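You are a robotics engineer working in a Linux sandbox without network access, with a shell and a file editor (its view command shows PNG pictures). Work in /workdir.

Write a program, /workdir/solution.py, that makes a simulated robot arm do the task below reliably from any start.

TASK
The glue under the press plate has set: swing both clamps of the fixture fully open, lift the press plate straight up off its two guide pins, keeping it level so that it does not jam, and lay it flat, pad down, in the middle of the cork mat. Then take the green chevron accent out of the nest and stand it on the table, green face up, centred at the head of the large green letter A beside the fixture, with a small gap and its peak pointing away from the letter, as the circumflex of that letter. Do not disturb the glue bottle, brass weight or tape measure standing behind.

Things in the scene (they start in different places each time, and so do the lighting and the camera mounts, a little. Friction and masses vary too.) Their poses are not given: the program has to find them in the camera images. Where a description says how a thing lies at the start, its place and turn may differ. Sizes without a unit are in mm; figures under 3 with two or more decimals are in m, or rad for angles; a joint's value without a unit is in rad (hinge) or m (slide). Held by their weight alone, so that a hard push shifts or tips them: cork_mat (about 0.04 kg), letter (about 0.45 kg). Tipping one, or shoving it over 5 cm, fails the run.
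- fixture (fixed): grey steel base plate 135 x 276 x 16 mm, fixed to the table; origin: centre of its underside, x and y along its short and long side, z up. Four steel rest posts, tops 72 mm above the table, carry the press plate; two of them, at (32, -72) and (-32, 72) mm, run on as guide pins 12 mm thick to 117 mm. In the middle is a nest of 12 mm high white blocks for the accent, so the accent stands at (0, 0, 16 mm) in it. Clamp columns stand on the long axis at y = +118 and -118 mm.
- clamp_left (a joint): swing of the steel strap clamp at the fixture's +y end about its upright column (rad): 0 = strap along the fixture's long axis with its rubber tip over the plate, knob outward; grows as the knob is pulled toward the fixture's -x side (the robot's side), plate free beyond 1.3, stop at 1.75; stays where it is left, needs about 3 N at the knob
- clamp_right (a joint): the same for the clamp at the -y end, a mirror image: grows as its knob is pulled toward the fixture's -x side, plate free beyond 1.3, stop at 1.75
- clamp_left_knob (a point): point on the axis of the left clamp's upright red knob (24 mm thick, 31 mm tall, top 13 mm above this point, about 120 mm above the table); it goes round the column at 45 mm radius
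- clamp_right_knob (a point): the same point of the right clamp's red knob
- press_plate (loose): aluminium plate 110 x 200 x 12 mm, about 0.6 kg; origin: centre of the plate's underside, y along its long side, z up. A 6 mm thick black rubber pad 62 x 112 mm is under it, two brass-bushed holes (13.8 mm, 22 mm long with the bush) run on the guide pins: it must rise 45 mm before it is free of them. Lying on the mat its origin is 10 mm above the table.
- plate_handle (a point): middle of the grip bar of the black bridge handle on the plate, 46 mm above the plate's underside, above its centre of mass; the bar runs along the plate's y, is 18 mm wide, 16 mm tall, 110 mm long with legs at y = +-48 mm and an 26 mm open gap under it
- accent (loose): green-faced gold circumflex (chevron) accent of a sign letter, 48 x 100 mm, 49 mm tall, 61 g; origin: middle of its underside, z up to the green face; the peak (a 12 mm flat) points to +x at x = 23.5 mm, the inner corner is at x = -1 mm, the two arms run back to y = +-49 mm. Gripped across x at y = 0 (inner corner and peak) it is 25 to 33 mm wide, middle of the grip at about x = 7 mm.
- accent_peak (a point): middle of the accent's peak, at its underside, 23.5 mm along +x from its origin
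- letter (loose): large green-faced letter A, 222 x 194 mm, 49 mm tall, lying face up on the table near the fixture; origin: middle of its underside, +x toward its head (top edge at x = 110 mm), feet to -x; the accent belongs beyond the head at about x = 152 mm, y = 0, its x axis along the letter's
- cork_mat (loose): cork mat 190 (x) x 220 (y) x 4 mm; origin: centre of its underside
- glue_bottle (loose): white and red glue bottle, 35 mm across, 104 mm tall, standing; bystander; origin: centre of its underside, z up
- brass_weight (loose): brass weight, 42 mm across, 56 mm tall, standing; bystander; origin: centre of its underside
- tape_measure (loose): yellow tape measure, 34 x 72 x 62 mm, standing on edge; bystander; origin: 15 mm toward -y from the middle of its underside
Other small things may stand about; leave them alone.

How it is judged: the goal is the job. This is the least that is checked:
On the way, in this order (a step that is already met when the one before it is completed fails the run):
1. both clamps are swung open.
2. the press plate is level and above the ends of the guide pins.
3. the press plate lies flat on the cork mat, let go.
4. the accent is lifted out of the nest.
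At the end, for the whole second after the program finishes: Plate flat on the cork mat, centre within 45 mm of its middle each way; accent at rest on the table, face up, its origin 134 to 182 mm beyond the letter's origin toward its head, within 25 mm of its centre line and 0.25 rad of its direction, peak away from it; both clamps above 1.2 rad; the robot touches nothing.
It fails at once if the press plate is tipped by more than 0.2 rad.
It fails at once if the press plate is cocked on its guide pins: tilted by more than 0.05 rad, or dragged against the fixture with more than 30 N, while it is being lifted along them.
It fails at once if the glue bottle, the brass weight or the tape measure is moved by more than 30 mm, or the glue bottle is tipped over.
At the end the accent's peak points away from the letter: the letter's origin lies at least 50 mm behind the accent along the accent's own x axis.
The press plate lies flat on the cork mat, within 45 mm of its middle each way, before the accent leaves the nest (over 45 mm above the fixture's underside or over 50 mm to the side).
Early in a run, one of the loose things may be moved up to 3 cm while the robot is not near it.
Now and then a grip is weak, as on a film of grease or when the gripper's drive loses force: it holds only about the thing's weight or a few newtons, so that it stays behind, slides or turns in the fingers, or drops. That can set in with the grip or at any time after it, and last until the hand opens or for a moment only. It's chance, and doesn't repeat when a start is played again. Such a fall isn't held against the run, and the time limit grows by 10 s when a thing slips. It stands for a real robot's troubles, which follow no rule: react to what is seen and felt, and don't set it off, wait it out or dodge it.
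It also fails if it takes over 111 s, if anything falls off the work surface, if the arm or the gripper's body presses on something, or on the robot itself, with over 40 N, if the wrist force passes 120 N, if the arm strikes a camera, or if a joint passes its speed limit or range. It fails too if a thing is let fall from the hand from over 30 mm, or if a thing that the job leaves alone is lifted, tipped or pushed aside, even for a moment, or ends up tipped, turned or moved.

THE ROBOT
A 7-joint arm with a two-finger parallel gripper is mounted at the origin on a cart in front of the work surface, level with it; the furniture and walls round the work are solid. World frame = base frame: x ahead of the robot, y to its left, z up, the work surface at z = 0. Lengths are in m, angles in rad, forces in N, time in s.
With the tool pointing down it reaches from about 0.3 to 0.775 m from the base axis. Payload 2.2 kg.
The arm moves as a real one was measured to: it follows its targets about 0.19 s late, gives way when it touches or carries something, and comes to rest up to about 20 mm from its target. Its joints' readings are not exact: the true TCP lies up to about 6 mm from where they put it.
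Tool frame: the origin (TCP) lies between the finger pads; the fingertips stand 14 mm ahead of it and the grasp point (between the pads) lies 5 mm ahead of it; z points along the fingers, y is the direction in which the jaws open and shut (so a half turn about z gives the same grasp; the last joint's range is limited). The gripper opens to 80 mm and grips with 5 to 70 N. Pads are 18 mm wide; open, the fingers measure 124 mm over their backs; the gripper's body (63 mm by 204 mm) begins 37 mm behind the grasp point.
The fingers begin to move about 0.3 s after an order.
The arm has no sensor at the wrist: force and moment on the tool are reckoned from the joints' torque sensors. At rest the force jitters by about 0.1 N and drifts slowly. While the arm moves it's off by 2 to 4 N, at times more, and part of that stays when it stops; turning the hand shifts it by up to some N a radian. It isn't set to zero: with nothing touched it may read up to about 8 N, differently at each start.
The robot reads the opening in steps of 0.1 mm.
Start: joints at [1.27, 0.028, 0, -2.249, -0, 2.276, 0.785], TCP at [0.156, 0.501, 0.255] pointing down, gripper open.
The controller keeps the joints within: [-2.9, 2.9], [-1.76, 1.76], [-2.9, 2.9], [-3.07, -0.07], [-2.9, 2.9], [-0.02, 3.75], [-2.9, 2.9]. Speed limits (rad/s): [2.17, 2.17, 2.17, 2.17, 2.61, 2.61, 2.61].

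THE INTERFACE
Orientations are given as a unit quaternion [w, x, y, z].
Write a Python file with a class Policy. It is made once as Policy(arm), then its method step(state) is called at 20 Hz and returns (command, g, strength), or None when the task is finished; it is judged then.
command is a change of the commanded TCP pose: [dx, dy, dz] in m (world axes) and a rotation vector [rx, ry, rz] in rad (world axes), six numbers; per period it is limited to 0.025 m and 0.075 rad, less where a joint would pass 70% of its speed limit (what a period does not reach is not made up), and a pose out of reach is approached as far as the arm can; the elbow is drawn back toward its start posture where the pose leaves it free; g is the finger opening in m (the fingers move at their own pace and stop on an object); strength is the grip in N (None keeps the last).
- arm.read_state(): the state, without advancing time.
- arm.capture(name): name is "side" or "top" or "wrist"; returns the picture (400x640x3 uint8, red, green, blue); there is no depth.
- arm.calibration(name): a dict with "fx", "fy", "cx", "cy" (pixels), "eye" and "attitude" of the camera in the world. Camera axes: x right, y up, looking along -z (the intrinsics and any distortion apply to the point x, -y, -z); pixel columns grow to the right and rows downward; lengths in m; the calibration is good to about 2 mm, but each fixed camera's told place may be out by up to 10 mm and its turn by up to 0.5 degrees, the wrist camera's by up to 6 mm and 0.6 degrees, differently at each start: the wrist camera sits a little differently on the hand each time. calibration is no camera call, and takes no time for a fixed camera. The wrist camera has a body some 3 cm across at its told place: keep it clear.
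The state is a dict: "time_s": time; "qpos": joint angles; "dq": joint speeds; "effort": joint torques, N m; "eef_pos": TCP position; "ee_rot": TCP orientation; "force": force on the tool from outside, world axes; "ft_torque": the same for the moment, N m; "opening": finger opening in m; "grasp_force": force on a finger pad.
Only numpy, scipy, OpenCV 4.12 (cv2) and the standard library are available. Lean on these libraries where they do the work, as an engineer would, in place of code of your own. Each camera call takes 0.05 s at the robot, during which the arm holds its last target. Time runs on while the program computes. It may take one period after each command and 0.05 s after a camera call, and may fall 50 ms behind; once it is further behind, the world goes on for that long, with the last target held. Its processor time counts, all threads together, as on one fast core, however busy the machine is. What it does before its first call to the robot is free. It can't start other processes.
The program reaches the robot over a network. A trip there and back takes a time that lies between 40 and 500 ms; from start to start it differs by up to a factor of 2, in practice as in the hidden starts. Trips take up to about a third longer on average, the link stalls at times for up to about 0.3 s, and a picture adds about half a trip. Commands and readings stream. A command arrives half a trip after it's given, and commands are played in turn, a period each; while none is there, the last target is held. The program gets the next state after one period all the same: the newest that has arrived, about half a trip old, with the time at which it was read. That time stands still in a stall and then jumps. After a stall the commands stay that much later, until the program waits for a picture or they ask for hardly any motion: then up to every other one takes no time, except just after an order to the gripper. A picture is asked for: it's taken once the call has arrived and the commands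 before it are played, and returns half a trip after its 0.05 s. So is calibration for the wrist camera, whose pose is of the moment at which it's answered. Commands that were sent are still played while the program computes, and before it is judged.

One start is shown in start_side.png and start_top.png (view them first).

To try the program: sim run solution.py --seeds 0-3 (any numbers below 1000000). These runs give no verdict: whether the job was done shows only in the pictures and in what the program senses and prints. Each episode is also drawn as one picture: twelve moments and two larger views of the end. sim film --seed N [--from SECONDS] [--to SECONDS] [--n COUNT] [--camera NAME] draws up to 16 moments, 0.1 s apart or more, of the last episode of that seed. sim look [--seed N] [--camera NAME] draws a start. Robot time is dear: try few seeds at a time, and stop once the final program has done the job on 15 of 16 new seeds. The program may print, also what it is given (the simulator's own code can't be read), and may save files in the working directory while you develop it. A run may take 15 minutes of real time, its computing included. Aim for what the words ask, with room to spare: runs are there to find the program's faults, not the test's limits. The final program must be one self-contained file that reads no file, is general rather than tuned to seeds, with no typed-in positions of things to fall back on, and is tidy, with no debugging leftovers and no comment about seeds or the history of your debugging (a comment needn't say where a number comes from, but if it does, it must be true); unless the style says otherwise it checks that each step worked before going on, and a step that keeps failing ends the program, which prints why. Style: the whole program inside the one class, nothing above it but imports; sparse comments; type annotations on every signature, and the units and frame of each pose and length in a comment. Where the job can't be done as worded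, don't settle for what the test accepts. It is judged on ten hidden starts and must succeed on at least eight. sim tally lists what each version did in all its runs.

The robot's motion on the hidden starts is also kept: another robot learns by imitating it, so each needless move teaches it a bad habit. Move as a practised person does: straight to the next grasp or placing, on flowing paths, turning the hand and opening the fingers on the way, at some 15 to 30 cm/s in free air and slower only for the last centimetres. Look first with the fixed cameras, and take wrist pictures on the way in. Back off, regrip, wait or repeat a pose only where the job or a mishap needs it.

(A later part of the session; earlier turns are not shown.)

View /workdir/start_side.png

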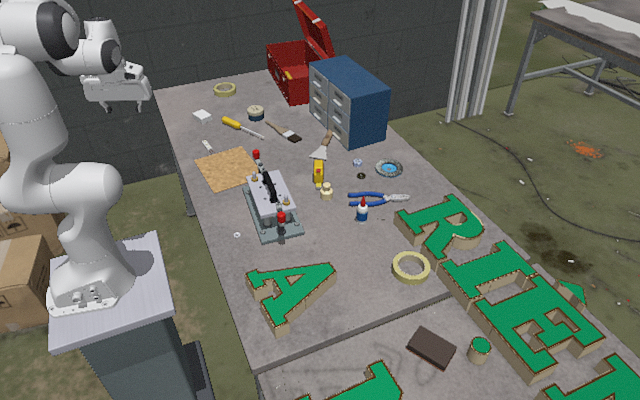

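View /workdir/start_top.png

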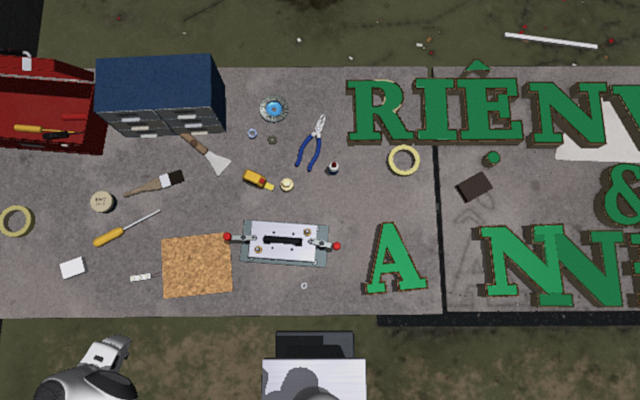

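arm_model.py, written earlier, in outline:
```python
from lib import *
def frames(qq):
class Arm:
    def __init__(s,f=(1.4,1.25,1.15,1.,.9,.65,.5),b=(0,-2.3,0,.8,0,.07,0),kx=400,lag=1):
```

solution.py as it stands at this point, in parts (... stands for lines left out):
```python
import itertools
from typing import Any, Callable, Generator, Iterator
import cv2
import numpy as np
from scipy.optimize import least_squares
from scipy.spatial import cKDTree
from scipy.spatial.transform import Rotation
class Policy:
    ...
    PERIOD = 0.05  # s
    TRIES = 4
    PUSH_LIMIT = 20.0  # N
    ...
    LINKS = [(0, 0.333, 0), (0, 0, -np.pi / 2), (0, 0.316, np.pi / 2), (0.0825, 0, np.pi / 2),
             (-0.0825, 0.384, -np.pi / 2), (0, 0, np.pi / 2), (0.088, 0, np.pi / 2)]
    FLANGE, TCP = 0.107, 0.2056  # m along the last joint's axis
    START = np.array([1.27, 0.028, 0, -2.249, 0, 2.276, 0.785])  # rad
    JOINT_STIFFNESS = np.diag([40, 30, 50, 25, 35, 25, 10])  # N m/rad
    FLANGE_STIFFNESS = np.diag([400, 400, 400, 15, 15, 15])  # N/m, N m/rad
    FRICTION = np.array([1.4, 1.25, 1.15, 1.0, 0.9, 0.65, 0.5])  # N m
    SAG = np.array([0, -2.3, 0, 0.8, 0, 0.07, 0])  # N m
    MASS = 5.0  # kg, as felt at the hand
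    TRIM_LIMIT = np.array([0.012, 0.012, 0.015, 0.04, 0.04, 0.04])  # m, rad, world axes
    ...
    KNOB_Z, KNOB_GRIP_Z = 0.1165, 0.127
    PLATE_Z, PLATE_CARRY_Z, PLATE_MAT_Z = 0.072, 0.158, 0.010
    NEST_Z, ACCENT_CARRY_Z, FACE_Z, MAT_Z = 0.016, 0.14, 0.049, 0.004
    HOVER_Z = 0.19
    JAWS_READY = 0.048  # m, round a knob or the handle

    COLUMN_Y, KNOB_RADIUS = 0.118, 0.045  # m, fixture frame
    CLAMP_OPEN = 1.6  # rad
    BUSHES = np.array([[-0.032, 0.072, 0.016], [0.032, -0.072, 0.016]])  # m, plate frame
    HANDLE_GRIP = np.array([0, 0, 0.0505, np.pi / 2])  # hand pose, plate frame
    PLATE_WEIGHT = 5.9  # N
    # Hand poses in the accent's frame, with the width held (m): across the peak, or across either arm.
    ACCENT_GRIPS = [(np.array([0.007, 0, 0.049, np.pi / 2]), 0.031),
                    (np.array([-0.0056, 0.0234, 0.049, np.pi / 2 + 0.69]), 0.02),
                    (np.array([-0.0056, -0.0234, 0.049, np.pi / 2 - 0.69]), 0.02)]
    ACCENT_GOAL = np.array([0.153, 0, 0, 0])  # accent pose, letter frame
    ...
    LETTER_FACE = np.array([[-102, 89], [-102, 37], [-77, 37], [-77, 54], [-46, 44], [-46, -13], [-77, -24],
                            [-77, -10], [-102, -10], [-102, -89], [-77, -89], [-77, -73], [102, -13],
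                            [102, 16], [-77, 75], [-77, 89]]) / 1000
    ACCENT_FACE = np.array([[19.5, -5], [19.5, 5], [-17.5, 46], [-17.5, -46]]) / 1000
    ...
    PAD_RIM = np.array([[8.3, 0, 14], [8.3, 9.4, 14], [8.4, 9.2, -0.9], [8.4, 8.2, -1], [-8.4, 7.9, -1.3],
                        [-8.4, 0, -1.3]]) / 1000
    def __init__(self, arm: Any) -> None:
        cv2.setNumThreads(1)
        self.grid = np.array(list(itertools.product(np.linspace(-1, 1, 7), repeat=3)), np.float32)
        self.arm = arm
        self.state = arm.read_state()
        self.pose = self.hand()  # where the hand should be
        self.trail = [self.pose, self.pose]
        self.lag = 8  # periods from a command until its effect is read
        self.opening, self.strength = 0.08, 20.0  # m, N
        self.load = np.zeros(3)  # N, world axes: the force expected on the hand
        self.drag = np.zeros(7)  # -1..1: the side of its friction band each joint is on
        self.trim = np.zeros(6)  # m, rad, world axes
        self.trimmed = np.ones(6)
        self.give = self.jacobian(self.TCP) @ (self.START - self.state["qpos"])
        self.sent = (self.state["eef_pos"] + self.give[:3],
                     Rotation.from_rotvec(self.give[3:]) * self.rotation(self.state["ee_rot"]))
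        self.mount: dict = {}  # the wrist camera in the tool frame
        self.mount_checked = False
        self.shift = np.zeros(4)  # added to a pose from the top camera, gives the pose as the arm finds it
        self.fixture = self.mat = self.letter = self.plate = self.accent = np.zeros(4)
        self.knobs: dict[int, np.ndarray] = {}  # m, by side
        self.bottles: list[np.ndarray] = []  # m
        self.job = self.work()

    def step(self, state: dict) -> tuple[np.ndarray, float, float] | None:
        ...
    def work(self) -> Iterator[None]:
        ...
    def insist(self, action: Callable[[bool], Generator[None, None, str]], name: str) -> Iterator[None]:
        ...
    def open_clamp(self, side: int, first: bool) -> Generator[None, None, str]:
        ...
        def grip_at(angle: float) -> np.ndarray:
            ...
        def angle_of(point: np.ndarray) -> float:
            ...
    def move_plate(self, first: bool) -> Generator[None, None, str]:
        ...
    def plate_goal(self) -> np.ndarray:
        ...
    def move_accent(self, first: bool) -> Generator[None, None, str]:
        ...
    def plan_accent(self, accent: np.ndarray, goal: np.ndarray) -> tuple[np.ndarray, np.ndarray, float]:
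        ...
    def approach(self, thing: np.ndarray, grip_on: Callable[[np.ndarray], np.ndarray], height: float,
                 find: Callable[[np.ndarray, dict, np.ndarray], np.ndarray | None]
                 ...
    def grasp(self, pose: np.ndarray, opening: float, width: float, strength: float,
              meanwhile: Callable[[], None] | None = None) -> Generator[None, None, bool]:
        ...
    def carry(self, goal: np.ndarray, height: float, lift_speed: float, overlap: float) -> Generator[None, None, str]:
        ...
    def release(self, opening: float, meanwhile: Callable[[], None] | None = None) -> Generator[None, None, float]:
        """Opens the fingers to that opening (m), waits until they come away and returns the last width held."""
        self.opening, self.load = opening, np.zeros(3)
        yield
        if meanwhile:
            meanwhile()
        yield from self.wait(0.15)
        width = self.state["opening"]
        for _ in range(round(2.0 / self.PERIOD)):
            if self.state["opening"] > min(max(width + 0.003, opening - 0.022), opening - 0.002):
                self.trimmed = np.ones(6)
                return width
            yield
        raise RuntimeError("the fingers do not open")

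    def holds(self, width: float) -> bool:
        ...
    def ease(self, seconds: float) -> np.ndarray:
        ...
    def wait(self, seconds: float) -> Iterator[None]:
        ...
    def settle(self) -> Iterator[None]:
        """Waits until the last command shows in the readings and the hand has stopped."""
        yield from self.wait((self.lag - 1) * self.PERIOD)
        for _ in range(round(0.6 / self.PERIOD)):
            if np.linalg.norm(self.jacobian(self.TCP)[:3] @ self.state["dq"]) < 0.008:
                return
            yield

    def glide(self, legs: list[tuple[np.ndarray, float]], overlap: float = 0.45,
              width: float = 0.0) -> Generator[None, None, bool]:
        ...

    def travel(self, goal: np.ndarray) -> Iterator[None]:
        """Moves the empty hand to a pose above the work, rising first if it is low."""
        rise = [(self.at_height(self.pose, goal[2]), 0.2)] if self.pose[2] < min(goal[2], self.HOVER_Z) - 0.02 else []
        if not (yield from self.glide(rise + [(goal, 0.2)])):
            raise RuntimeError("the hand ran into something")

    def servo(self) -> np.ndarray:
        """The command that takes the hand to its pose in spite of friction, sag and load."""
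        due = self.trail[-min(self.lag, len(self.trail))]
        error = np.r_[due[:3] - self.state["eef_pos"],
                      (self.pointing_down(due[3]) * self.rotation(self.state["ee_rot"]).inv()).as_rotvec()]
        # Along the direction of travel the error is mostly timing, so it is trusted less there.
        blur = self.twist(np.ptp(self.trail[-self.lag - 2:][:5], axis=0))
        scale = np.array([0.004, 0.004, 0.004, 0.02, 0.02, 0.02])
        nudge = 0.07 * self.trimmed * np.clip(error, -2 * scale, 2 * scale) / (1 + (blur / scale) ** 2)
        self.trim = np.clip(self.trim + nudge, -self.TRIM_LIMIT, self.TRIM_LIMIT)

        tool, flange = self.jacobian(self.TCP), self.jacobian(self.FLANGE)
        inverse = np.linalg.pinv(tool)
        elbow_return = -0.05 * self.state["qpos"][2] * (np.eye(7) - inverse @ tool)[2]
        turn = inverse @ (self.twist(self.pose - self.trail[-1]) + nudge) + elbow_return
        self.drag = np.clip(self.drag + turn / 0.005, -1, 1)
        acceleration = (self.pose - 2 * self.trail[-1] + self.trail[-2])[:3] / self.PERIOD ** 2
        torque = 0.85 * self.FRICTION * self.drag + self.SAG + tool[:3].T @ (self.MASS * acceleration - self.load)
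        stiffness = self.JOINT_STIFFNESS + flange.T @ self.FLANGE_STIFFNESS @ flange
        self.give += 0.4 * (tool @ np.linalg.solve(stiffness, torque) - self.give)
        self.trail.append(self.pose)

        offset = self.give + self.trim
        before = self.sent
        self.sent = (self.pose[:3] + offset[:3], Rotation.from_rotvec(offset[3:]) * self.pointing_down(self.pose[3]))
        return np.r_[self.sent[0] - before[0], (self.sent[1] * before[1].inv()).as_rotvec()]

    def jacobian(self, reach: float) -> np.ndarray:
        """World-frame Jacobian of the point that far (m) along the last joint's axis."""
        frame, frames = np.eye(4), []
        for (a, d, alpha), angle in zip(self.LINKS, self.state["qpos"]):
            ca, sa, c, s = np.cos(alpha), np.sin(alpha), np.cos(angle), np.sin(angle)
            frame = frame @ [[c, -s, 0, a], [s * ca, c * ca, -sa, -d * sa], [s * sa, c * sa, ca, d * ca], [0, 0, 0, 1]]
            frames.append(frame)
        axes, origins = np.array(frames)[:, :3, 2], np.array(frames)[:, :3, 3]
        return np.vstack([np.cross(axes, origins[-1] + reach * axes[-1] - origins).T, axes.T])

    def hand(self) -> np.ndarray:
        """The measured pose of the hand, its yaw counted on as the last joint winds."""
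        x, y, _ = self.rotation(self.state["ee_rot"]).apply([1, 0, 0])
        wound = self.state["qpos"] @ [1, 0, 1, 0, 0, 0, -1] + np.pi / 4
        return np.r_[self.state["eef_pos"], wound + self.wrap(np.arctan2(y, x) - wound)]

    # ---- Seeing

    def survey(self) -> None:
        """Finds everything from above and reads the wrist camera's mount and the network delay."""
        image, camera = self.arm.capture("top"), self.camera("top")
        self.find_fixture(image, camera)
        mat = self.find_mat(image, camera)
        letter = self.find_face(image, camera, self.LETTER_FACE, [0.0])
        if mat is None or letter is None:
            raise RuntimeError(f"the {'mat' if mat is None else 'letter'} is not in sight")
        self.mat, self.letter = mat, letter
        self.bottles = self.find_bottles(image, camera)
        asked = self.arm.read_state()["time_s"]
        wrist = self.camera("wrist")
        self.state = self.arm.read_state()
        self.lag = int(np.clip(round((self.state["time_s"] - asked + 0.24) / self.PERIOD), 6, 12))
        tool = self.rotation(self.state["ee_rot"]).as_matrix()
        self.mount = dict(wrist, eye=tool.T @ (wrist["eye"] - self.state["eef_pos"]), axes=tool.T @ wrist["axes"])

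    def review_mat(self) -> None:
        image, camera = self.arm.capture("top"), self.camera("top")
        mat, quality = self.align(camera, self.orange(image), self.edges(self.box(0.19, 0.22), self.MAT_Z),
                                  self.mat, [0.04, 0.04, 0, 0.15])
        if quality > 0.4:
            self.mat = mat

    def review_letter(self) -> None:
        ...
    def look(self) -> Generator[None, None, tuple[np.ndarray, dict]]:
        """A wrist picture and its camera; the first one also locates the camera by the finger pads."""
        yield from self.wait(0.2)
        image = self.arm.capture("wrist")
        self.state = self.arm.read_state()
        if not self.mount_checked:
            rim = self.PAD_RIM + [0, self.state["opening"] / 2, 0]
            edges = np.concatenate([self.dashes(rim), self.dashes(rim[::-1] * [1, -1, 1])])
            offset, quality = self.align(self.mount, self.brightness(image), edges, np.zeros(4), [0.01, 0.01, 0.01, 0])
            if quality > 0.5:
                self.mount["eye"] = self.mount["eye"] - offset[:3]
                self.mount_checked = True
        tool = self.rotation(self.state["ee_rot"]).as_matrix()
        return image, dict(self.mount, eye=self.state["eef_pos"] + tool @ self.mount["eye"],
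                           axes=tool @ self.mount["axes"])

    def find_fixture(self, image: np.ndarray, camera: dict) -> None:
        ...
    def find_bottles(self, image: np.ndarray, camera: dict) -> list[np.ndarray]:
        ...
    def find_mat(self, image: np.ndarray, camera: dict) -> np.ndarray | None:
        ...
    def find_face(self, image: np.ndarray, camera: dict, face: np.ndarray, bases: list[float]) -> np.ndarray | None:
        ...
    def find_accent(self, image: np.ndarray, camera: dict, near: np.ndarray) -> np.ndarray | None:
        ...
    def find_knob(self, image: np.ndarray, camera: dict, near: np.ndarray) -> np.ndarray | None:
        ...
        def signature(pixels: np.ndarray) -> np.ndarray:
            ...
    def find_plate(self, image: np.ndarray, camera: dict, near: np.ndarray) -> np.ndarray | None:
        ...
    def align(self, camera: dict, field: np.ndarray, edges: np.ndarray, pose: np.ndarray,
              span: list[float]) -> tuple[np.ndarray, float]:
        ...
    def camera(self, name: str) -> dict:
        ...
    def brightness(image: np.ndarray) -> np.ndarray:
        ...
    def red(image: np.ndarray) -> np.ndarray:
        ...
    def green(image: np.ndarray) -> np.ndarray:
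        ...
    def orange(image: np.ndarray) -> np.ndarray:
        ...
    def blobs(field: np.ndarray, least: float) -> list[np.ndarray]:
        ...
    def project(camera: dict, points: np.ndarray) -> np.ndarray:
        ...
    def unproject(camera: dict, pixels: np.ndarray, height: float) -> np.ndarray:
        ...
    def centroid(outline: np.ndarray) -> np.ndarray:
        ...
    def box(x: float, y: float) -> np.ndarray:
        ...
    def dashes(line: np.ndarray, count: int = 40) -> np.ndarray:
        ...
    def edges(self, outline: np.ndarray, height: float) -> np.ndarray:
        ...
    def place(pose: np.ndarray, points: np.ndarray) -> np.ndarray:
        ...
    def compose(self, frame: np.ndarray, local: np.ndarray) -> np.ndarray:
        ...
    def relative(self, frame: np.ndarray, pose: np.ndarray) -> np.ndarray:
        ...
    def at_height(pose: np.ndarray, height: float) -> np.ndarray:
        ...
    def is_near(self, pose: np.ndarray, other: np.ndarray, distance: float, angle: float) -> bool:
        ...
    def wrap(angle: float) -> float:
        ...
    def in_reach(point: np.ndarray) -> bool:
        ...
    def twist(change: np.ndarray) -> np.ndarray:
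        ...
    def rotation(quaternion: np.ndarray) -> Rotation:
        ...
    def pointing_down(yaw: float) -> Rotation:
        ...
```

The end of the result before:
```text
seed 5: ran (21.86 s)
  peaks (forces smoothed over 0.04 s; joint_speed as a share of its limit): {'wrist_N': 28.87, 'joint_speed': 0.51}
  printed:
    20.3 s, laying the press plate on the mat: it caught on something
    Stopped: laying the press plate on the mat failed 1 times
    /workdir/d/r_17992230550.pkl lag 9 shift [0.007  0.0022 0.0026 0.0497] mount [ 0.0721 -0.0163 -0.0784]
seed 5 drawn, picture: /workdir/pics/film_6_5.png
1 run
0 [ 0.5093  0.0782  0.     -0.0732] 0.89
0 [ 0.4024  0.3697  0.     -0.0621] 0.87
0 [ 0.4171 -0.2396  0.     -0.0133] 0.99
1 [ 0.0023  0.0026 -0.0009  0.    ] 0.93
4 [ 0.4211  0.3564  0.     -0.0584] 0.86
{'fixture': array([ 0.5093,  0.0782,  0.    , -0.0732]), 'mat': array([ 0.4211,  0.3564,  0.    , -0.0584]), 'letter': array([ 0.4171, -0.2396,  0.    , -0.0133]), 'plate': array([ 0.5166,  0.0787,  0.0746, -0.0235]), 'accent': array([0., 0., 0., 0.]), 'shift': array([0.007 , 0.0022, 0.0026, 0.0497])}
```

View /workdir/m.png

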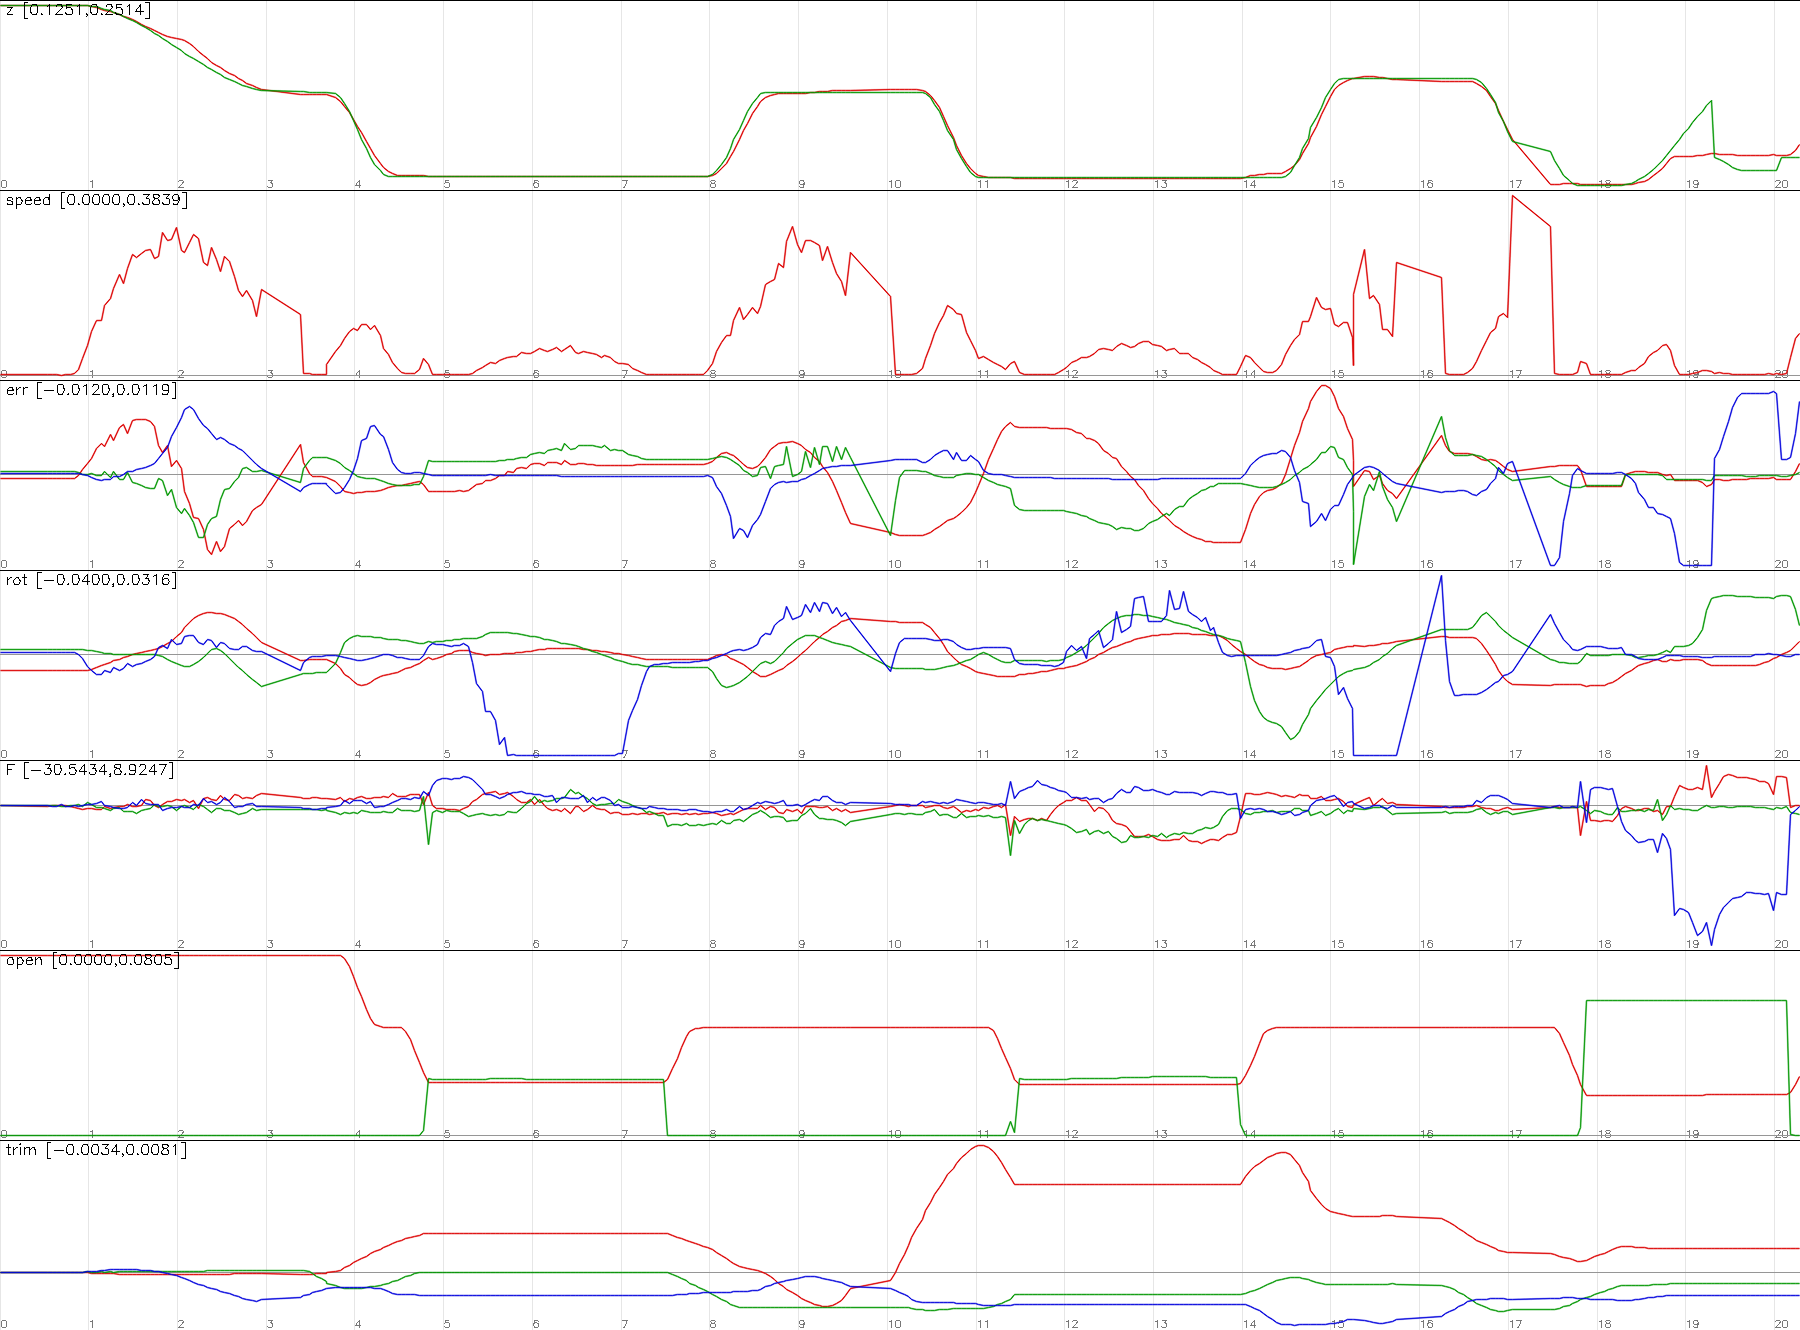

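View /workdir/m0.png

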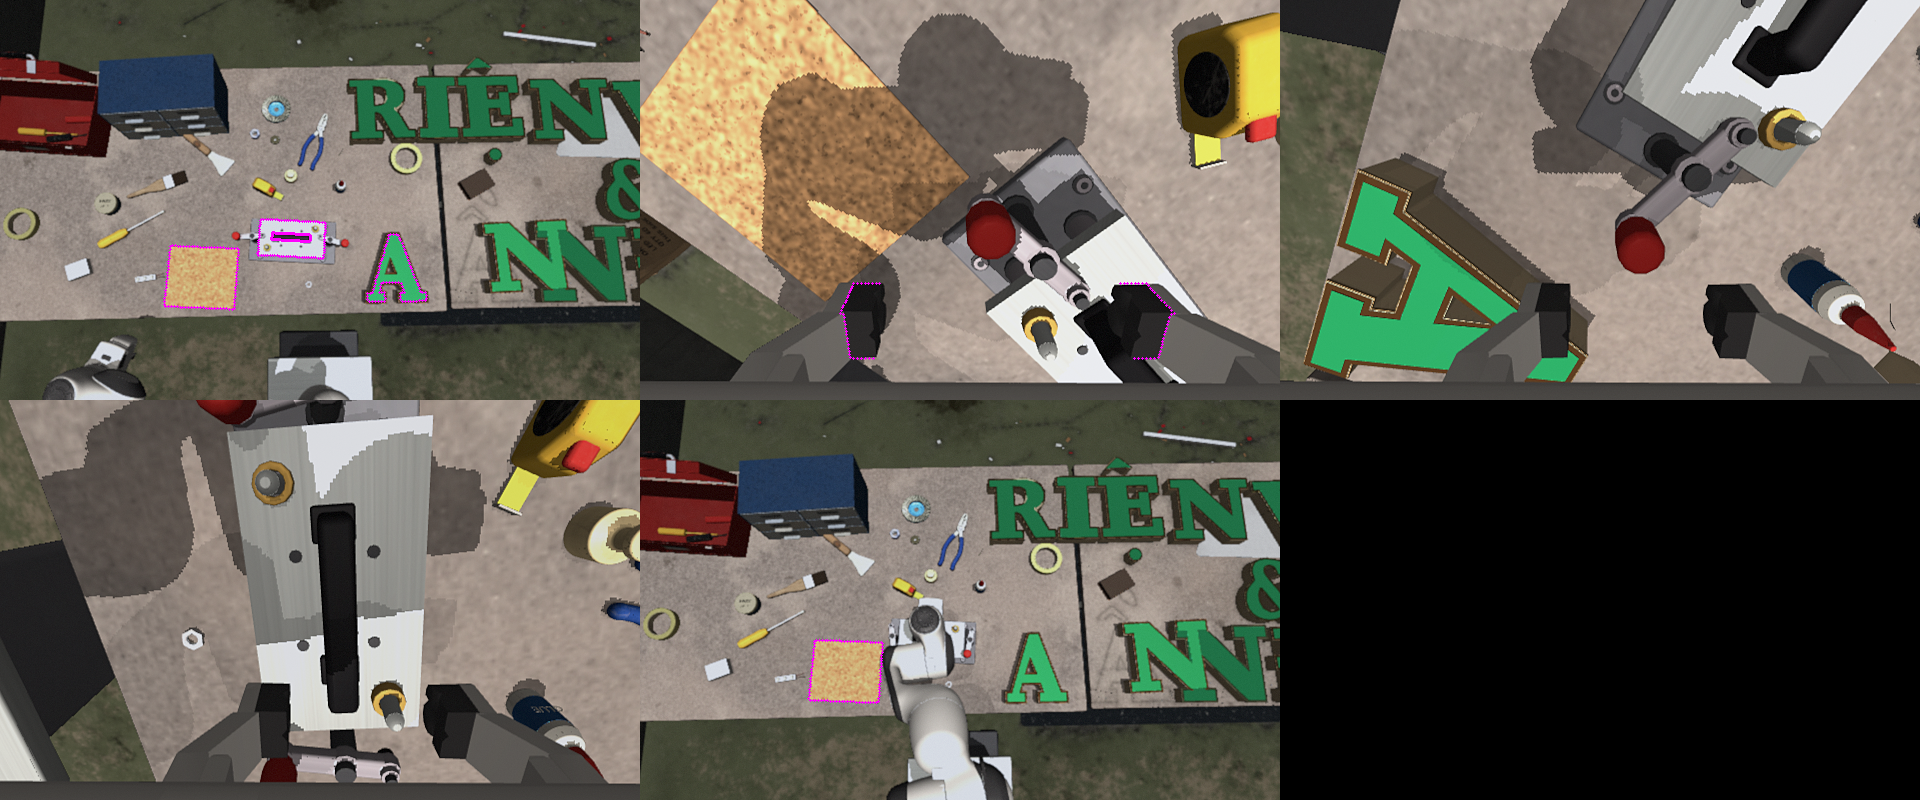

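```bash
cd /workdir; python3 - <<'E'
exec(open('ed.py').read())
rep("    CLAMP_OPEN = 1.6  # rad\n","    CLAMP_OPEN = 1.56  # rad: square to the plate; at the hard stop the knob overhangs the plate and traps it\n")
between("    def servo(","        frame, frames",'''    def servo(self) -> np.ndarray:
        """The command that takes the hand to its pose in spite of friction, sag and load."""
        due = self.trail[-min(self.lag, len(self.trail))]
        error = np.r_[due[:3] - self.state["eef_pos"],
                      (self.pointing_down(due[3]) * self.rotation(self.state["ee_rot"]).inv()).as_rotvec()]
        error -= SM * (self.trim - self.trims[-min(self.lag, len(self.trims))])  # corrections still on their way
        # Along the direction of travel the error is mostly timing, so it is trusted less there.
        blur = self.twist(np.ptp(self.trail[-self.lag - 2:][:5], axis=0))
        scale = np.array([0.004, 0.004, 0.004, 0.02, 0.02, 0.02])
        nudge = GA * self.trimmed * np.clip(error, -2 * scale, 2 * scale) / (1 + (blur / scale) ** 2)
        self.trim = np.clip(self.trim + nudge, -self.TRIM_LIMIT, self.TRIM_LIMIT)

        joints = self.state["qpos"]
        joints = joints + PR * np.linalg.pinv(self.jacobian(joints, self.TCP)) @ self.twist(self.pose - self.hand())
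        tool, flange = self.jacobian(joints, self.TCP), self.jacobian(joints, self.FLANGE)
        inverse = np.linalg.pinv(tool)
        elbow_return = -0.05 * joints[2] * (np.eye(7) - inverse @ tool)[2]
        turn = inverse @ (self.twist(self.pose - self.trail[-1]) + NU * nudge) + elbow_return
        self.drag = np.clip(self.drag + turn / EP, -1, 1)
        acceleration = (self.pose - 2 * self.trail[-1] + self.trail[-2])[:3] / self.PERIOD ** 2
        torque = FR * self.FRICTION * self.drag + self.SAG + tool[:3].T @ (self.MASS * acceleration - self.load)
        stiffness = self.JOINT_STIFFNESS + flange.T @ self.FLANGE_STIFFNESS @ flange
        self.give += 0.4 * (tool @ np.linalg.solve(stiffness, torque) - self.give)
        self.trail.append(self.pose)
        self.trims.append(self.trim)

        offset = self.give + self.trim
        before = self.sent
        self.sent = (self.pose[:3] + offset[:3], Rotation.from_rotvec(offset[3:]) * self.pointing_down(self.pose[3]))
        return np.r_[self.sent[0] - before[0], (self.sent[1] * before[1].inv()).as_rotvec()]

    def capture(self, name: str) -> np.ndarray:
        """A picture. The arm catches up with all commands meanwhile."""
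        image = self.arm.capture(name)
        self.state = self.arm.read_state()
        self.trail += [self.pose] * self.lag
        self.trims += [self.trim] * self.lag
        return image

    def jacobian(self, joints: np.ndarray, reach: float) -> np.ndarray:
        """World-frame Jacobian of the point that far (m) along the last joint's axis."""
''')
rep('zip(self.LINKS, self.state["qpos"])','zip(self.LINKS, joints)')
rep('self.give = self.jacobian(self.TCP)','self.give = self.jacobian(self.START, self.TCP)')
rep('self.jacobian(self.TCP)[:3]','self.jacobian(self.state["qpos"], self.TCP)[:3]')
rep("        self.trimmed = np.ones(6)\n        self.give","        self.trims = [self.trim]\n        self.trimmed = np.ones(6)  # the axes on which the trim may change\n        self.give")
s=s.replace('self.arm.capture("top")','self.capture("top")')
rep('''self.arm.capture("wrist")
        self.state = self.arm.read_state()
''','''self.capture("wrist")
''')
save()
E
cat > ts.py <<'E'
import os;os.environ['OPENBLAS_NUM_THREADS']='1'
from arm_model import *
import solution,sys
from solution import Policy
from multiprocessing import Pool
def run(a):
    seed,par=a;solution.__dict__.update(par);Policy.MASS=par.get('MA',5)
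    g=np.random.default_rng(seed);x=g.uniform(.48,.63);y=g.uniform(-.08,.1);delay=g.integers(5,8);side=g.choice([-1,1]);mass=g.uniform(.5,.7);w=g.uniform(-.15,.15)
    A=Arm(f=np.array((1.4,1.25,1.15,1.,.9,.65,.5))*g.uniform(.8,1.3,7),b=np.array((0,-2.3,0,.8,0,.07,0))*g.uniform(.7,1.3));S=lambda c:dict(A.step(c),opening=.08,force=np.zeros(3),grasp_force=0)
    Q=[S(np.zeros(6))]*delay;E=[];tilt=[]
    class Fake:
        def read_state(s): return Q[0]
        def capture(s,n):
            for _ in range(delay+1):Q.append(S(np.zeros(6)));Q.pop(0)
    P=Policy(Fake());P.lag=delay+2
    def mark():
        s=Q[-1];E.append(np.r_[(s['eef_pos']-P.pose[:3])*1000,(q(s['ee_rot'])*P.pointing_down(P.pose[3]).inv()).as_rotvec()*1000])
    def pick(p,h):
        yield from P.travel(P.at_height(p,h));yield from P.wait(.2);P.capture('w')
        yield from P.glide([(p+[*g.normal(0,.003,2),0,0],.1)]);yield from P.wait(.55);mark();yield from P.wait(.2)
    def job():
        F=np.array([x,y,0,w])
        for sd in (1,-1):
            G=lambda a:P.compose(P.compose(F,np.array([0,sd*.118,.127,sd*a])),np.array([0,sd*.045,0,np.pi/2-sd*np.pi/4]))
            yield from pick(G(.1),.19);P.trimmed=np.array([0,0,0,1,1,0])
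            for a in .1+1.46*P.ease(1.7):P.pose=G(a);yield
            yield from P.wait(.7);P.trimmed=np.ones(6)
        yield from pick(F+[0,0,.122,1.57],.2);P.pose=P.hand()
        P.load=np.array([0,0,-5.9]);A.pend=True;m=np.array([g.uniform(.4,.5),side*.3,.21,1.57])
        yield from P.glide([(P.at_height(P.pose,.21),.055),(m,.18),(P.at_height(m,.06),.12)],.2);yield from P.wait(.3);mark();yield from P.wait(.7)
        A.pend=False;A.F=np.zeros(3);P.load=np.zeros(3)
        yield from pick(F+[0,0,.065,1.57],.175);m=np.array([g.uniform(.55,.7),-side*.28,.19,1.57])
        yield from P.glide([(P.at_height(P.pose,.19),.12),(m,.18),(P.at_height(m,.05),.12)],.3);yield from P.wait(.3);mark()
    P.job=job();A.pend=False
    while 1:
        r=P.step(Q[0])
        if r is None:break
        if A.pend:A.F=np.array([0,0,-min(mass*9.81,A.F[2]*-1+1.5)])
        Q.append(S(r[0]));Q.pop(0)
        if A.pend and len(tilt)<22:tilt.append(np.hypot(*q(Q[-1]['ee_rot']).apply([0,0,1])[:2]))
    return np.array(E),max(tilt)
base=dict(SM=1,GA=.1,PR=1,NU=1,EP=.005,FR=.85)
if __name__=='__main__':
  with Pool(4) as p:
    for ch in eval(sys.argv[1]):
        r=p.map(run,[(k,dict(base,**ch)) for k in range(12)]);E=np.array([a for a,b in r]);k=[0,1,2,4]
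        print(ch,'rms',np.sqrt((E[:,k]**2).mean((0,1))).round(1),'max',abs(E[:,k]).max((0,1)).round(1),'place',abs(E[:,[3,5],:3]).max((0,1)).round(1),'tilt',np.round(max(b for a,b in r),3),flush=True)
E
time python3 ts.py "[dict(SM=0,GA=.07,PR=0),dict(SM=0,GA=.07),{},dict(GA=.2),dict(GA=.05),dict(NU=0),dict(NU=0,GA=.2),dict(EP=.002),dict(EP=.002,NU=0,GA=.15),dict(FR=1),dict(FR=1,NU=0,GA=.15)]"
```

```text
{'SM': 0, 'GA': 0.07, 'PR': 0} rms [2.6 1.  0.8 3.  5.  2.5] max [ 6.8  3.1  2.6  5.6 11.2  9.5] place [6.4 4.6 3.9] tilt 0.012
{'SM': 0, 'GA': 0.07} rms [1.6 1.  0.4 3.1 3.1 2.4] max [3.5 2.8 1.1 7.1 7.6 6.6] place [4.2 3.6 3.7] tilt 0.01
{} rms [1.2 0.9 0.4 2.7 2.7 2. ] max [2.2 2.4 0.8 5.2 6.3 5.9] place [3.3 3.  2.8] tilt 0.009
{'GA': 0.2} rms [1.5 0.8 0.4 2.3 2.5 2.4] max [3.  1.9 1.1 5.8 4.9 6.8] place [3.5 3.2 3.1] tilt 0.009
{'GA': 0.05} rms [0.9 0.8 0.5 3.  2.7 1.9] max [2.  2.3 1.  7.3 5.8 5.4] place [3.  3.  2.4] tilt 0.009
{'NU': 0} rms [1.4 1.  0.4 3.5 3.2 2.5] max [ 3.3  2.5  0.9  8.1  6.6 10.3] place [3.6 3.3 2.8] tilt 0.009
{'NU': 0, 'GA': 0.2} rms [2.1 0.9 0.4 3.9 3.4 2.6] max [5.6 1.8 0.9 7.8 7.2 9.6] place [4.4 4.  3.3] tilt 0.013
{'EP': 0.002} rms [1.1 1.3 0.4 2.9 2.2 2.2] max [2.2 3.6 0.9 6.1 5.2 5.3] place [3.3 3.  2.8] tilt 0.008
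{'EP': 0.002, 'NU': 0, 'GA': 0.15} rms [2.  1.4 0.4 3.8 3.5 2.3] max [4.6 3.5 0.8 7.8 8.7 5.6] place [3.9 4.  3.1] tilt 0.012
{'FR': 1} rms [1.1 0.9 0.6 3.  4.1 2.8] max [2.3 1.8 1.7 6.9 7.1 7.6] place [3.6 3.7 3.1] tilt 0.009
{'FR': 1, 'NU': 0, 'GA': 0.15} rms [1.8 0.9 0.5 4.  5.4 2.9] max [ 4.8  2.   1.1  8.7 10.9  8.3] place [4.6 4.2 3.5] tilt 0.017

real	5m38.802s
user	18m2.197s
sys	0m0.966s
```

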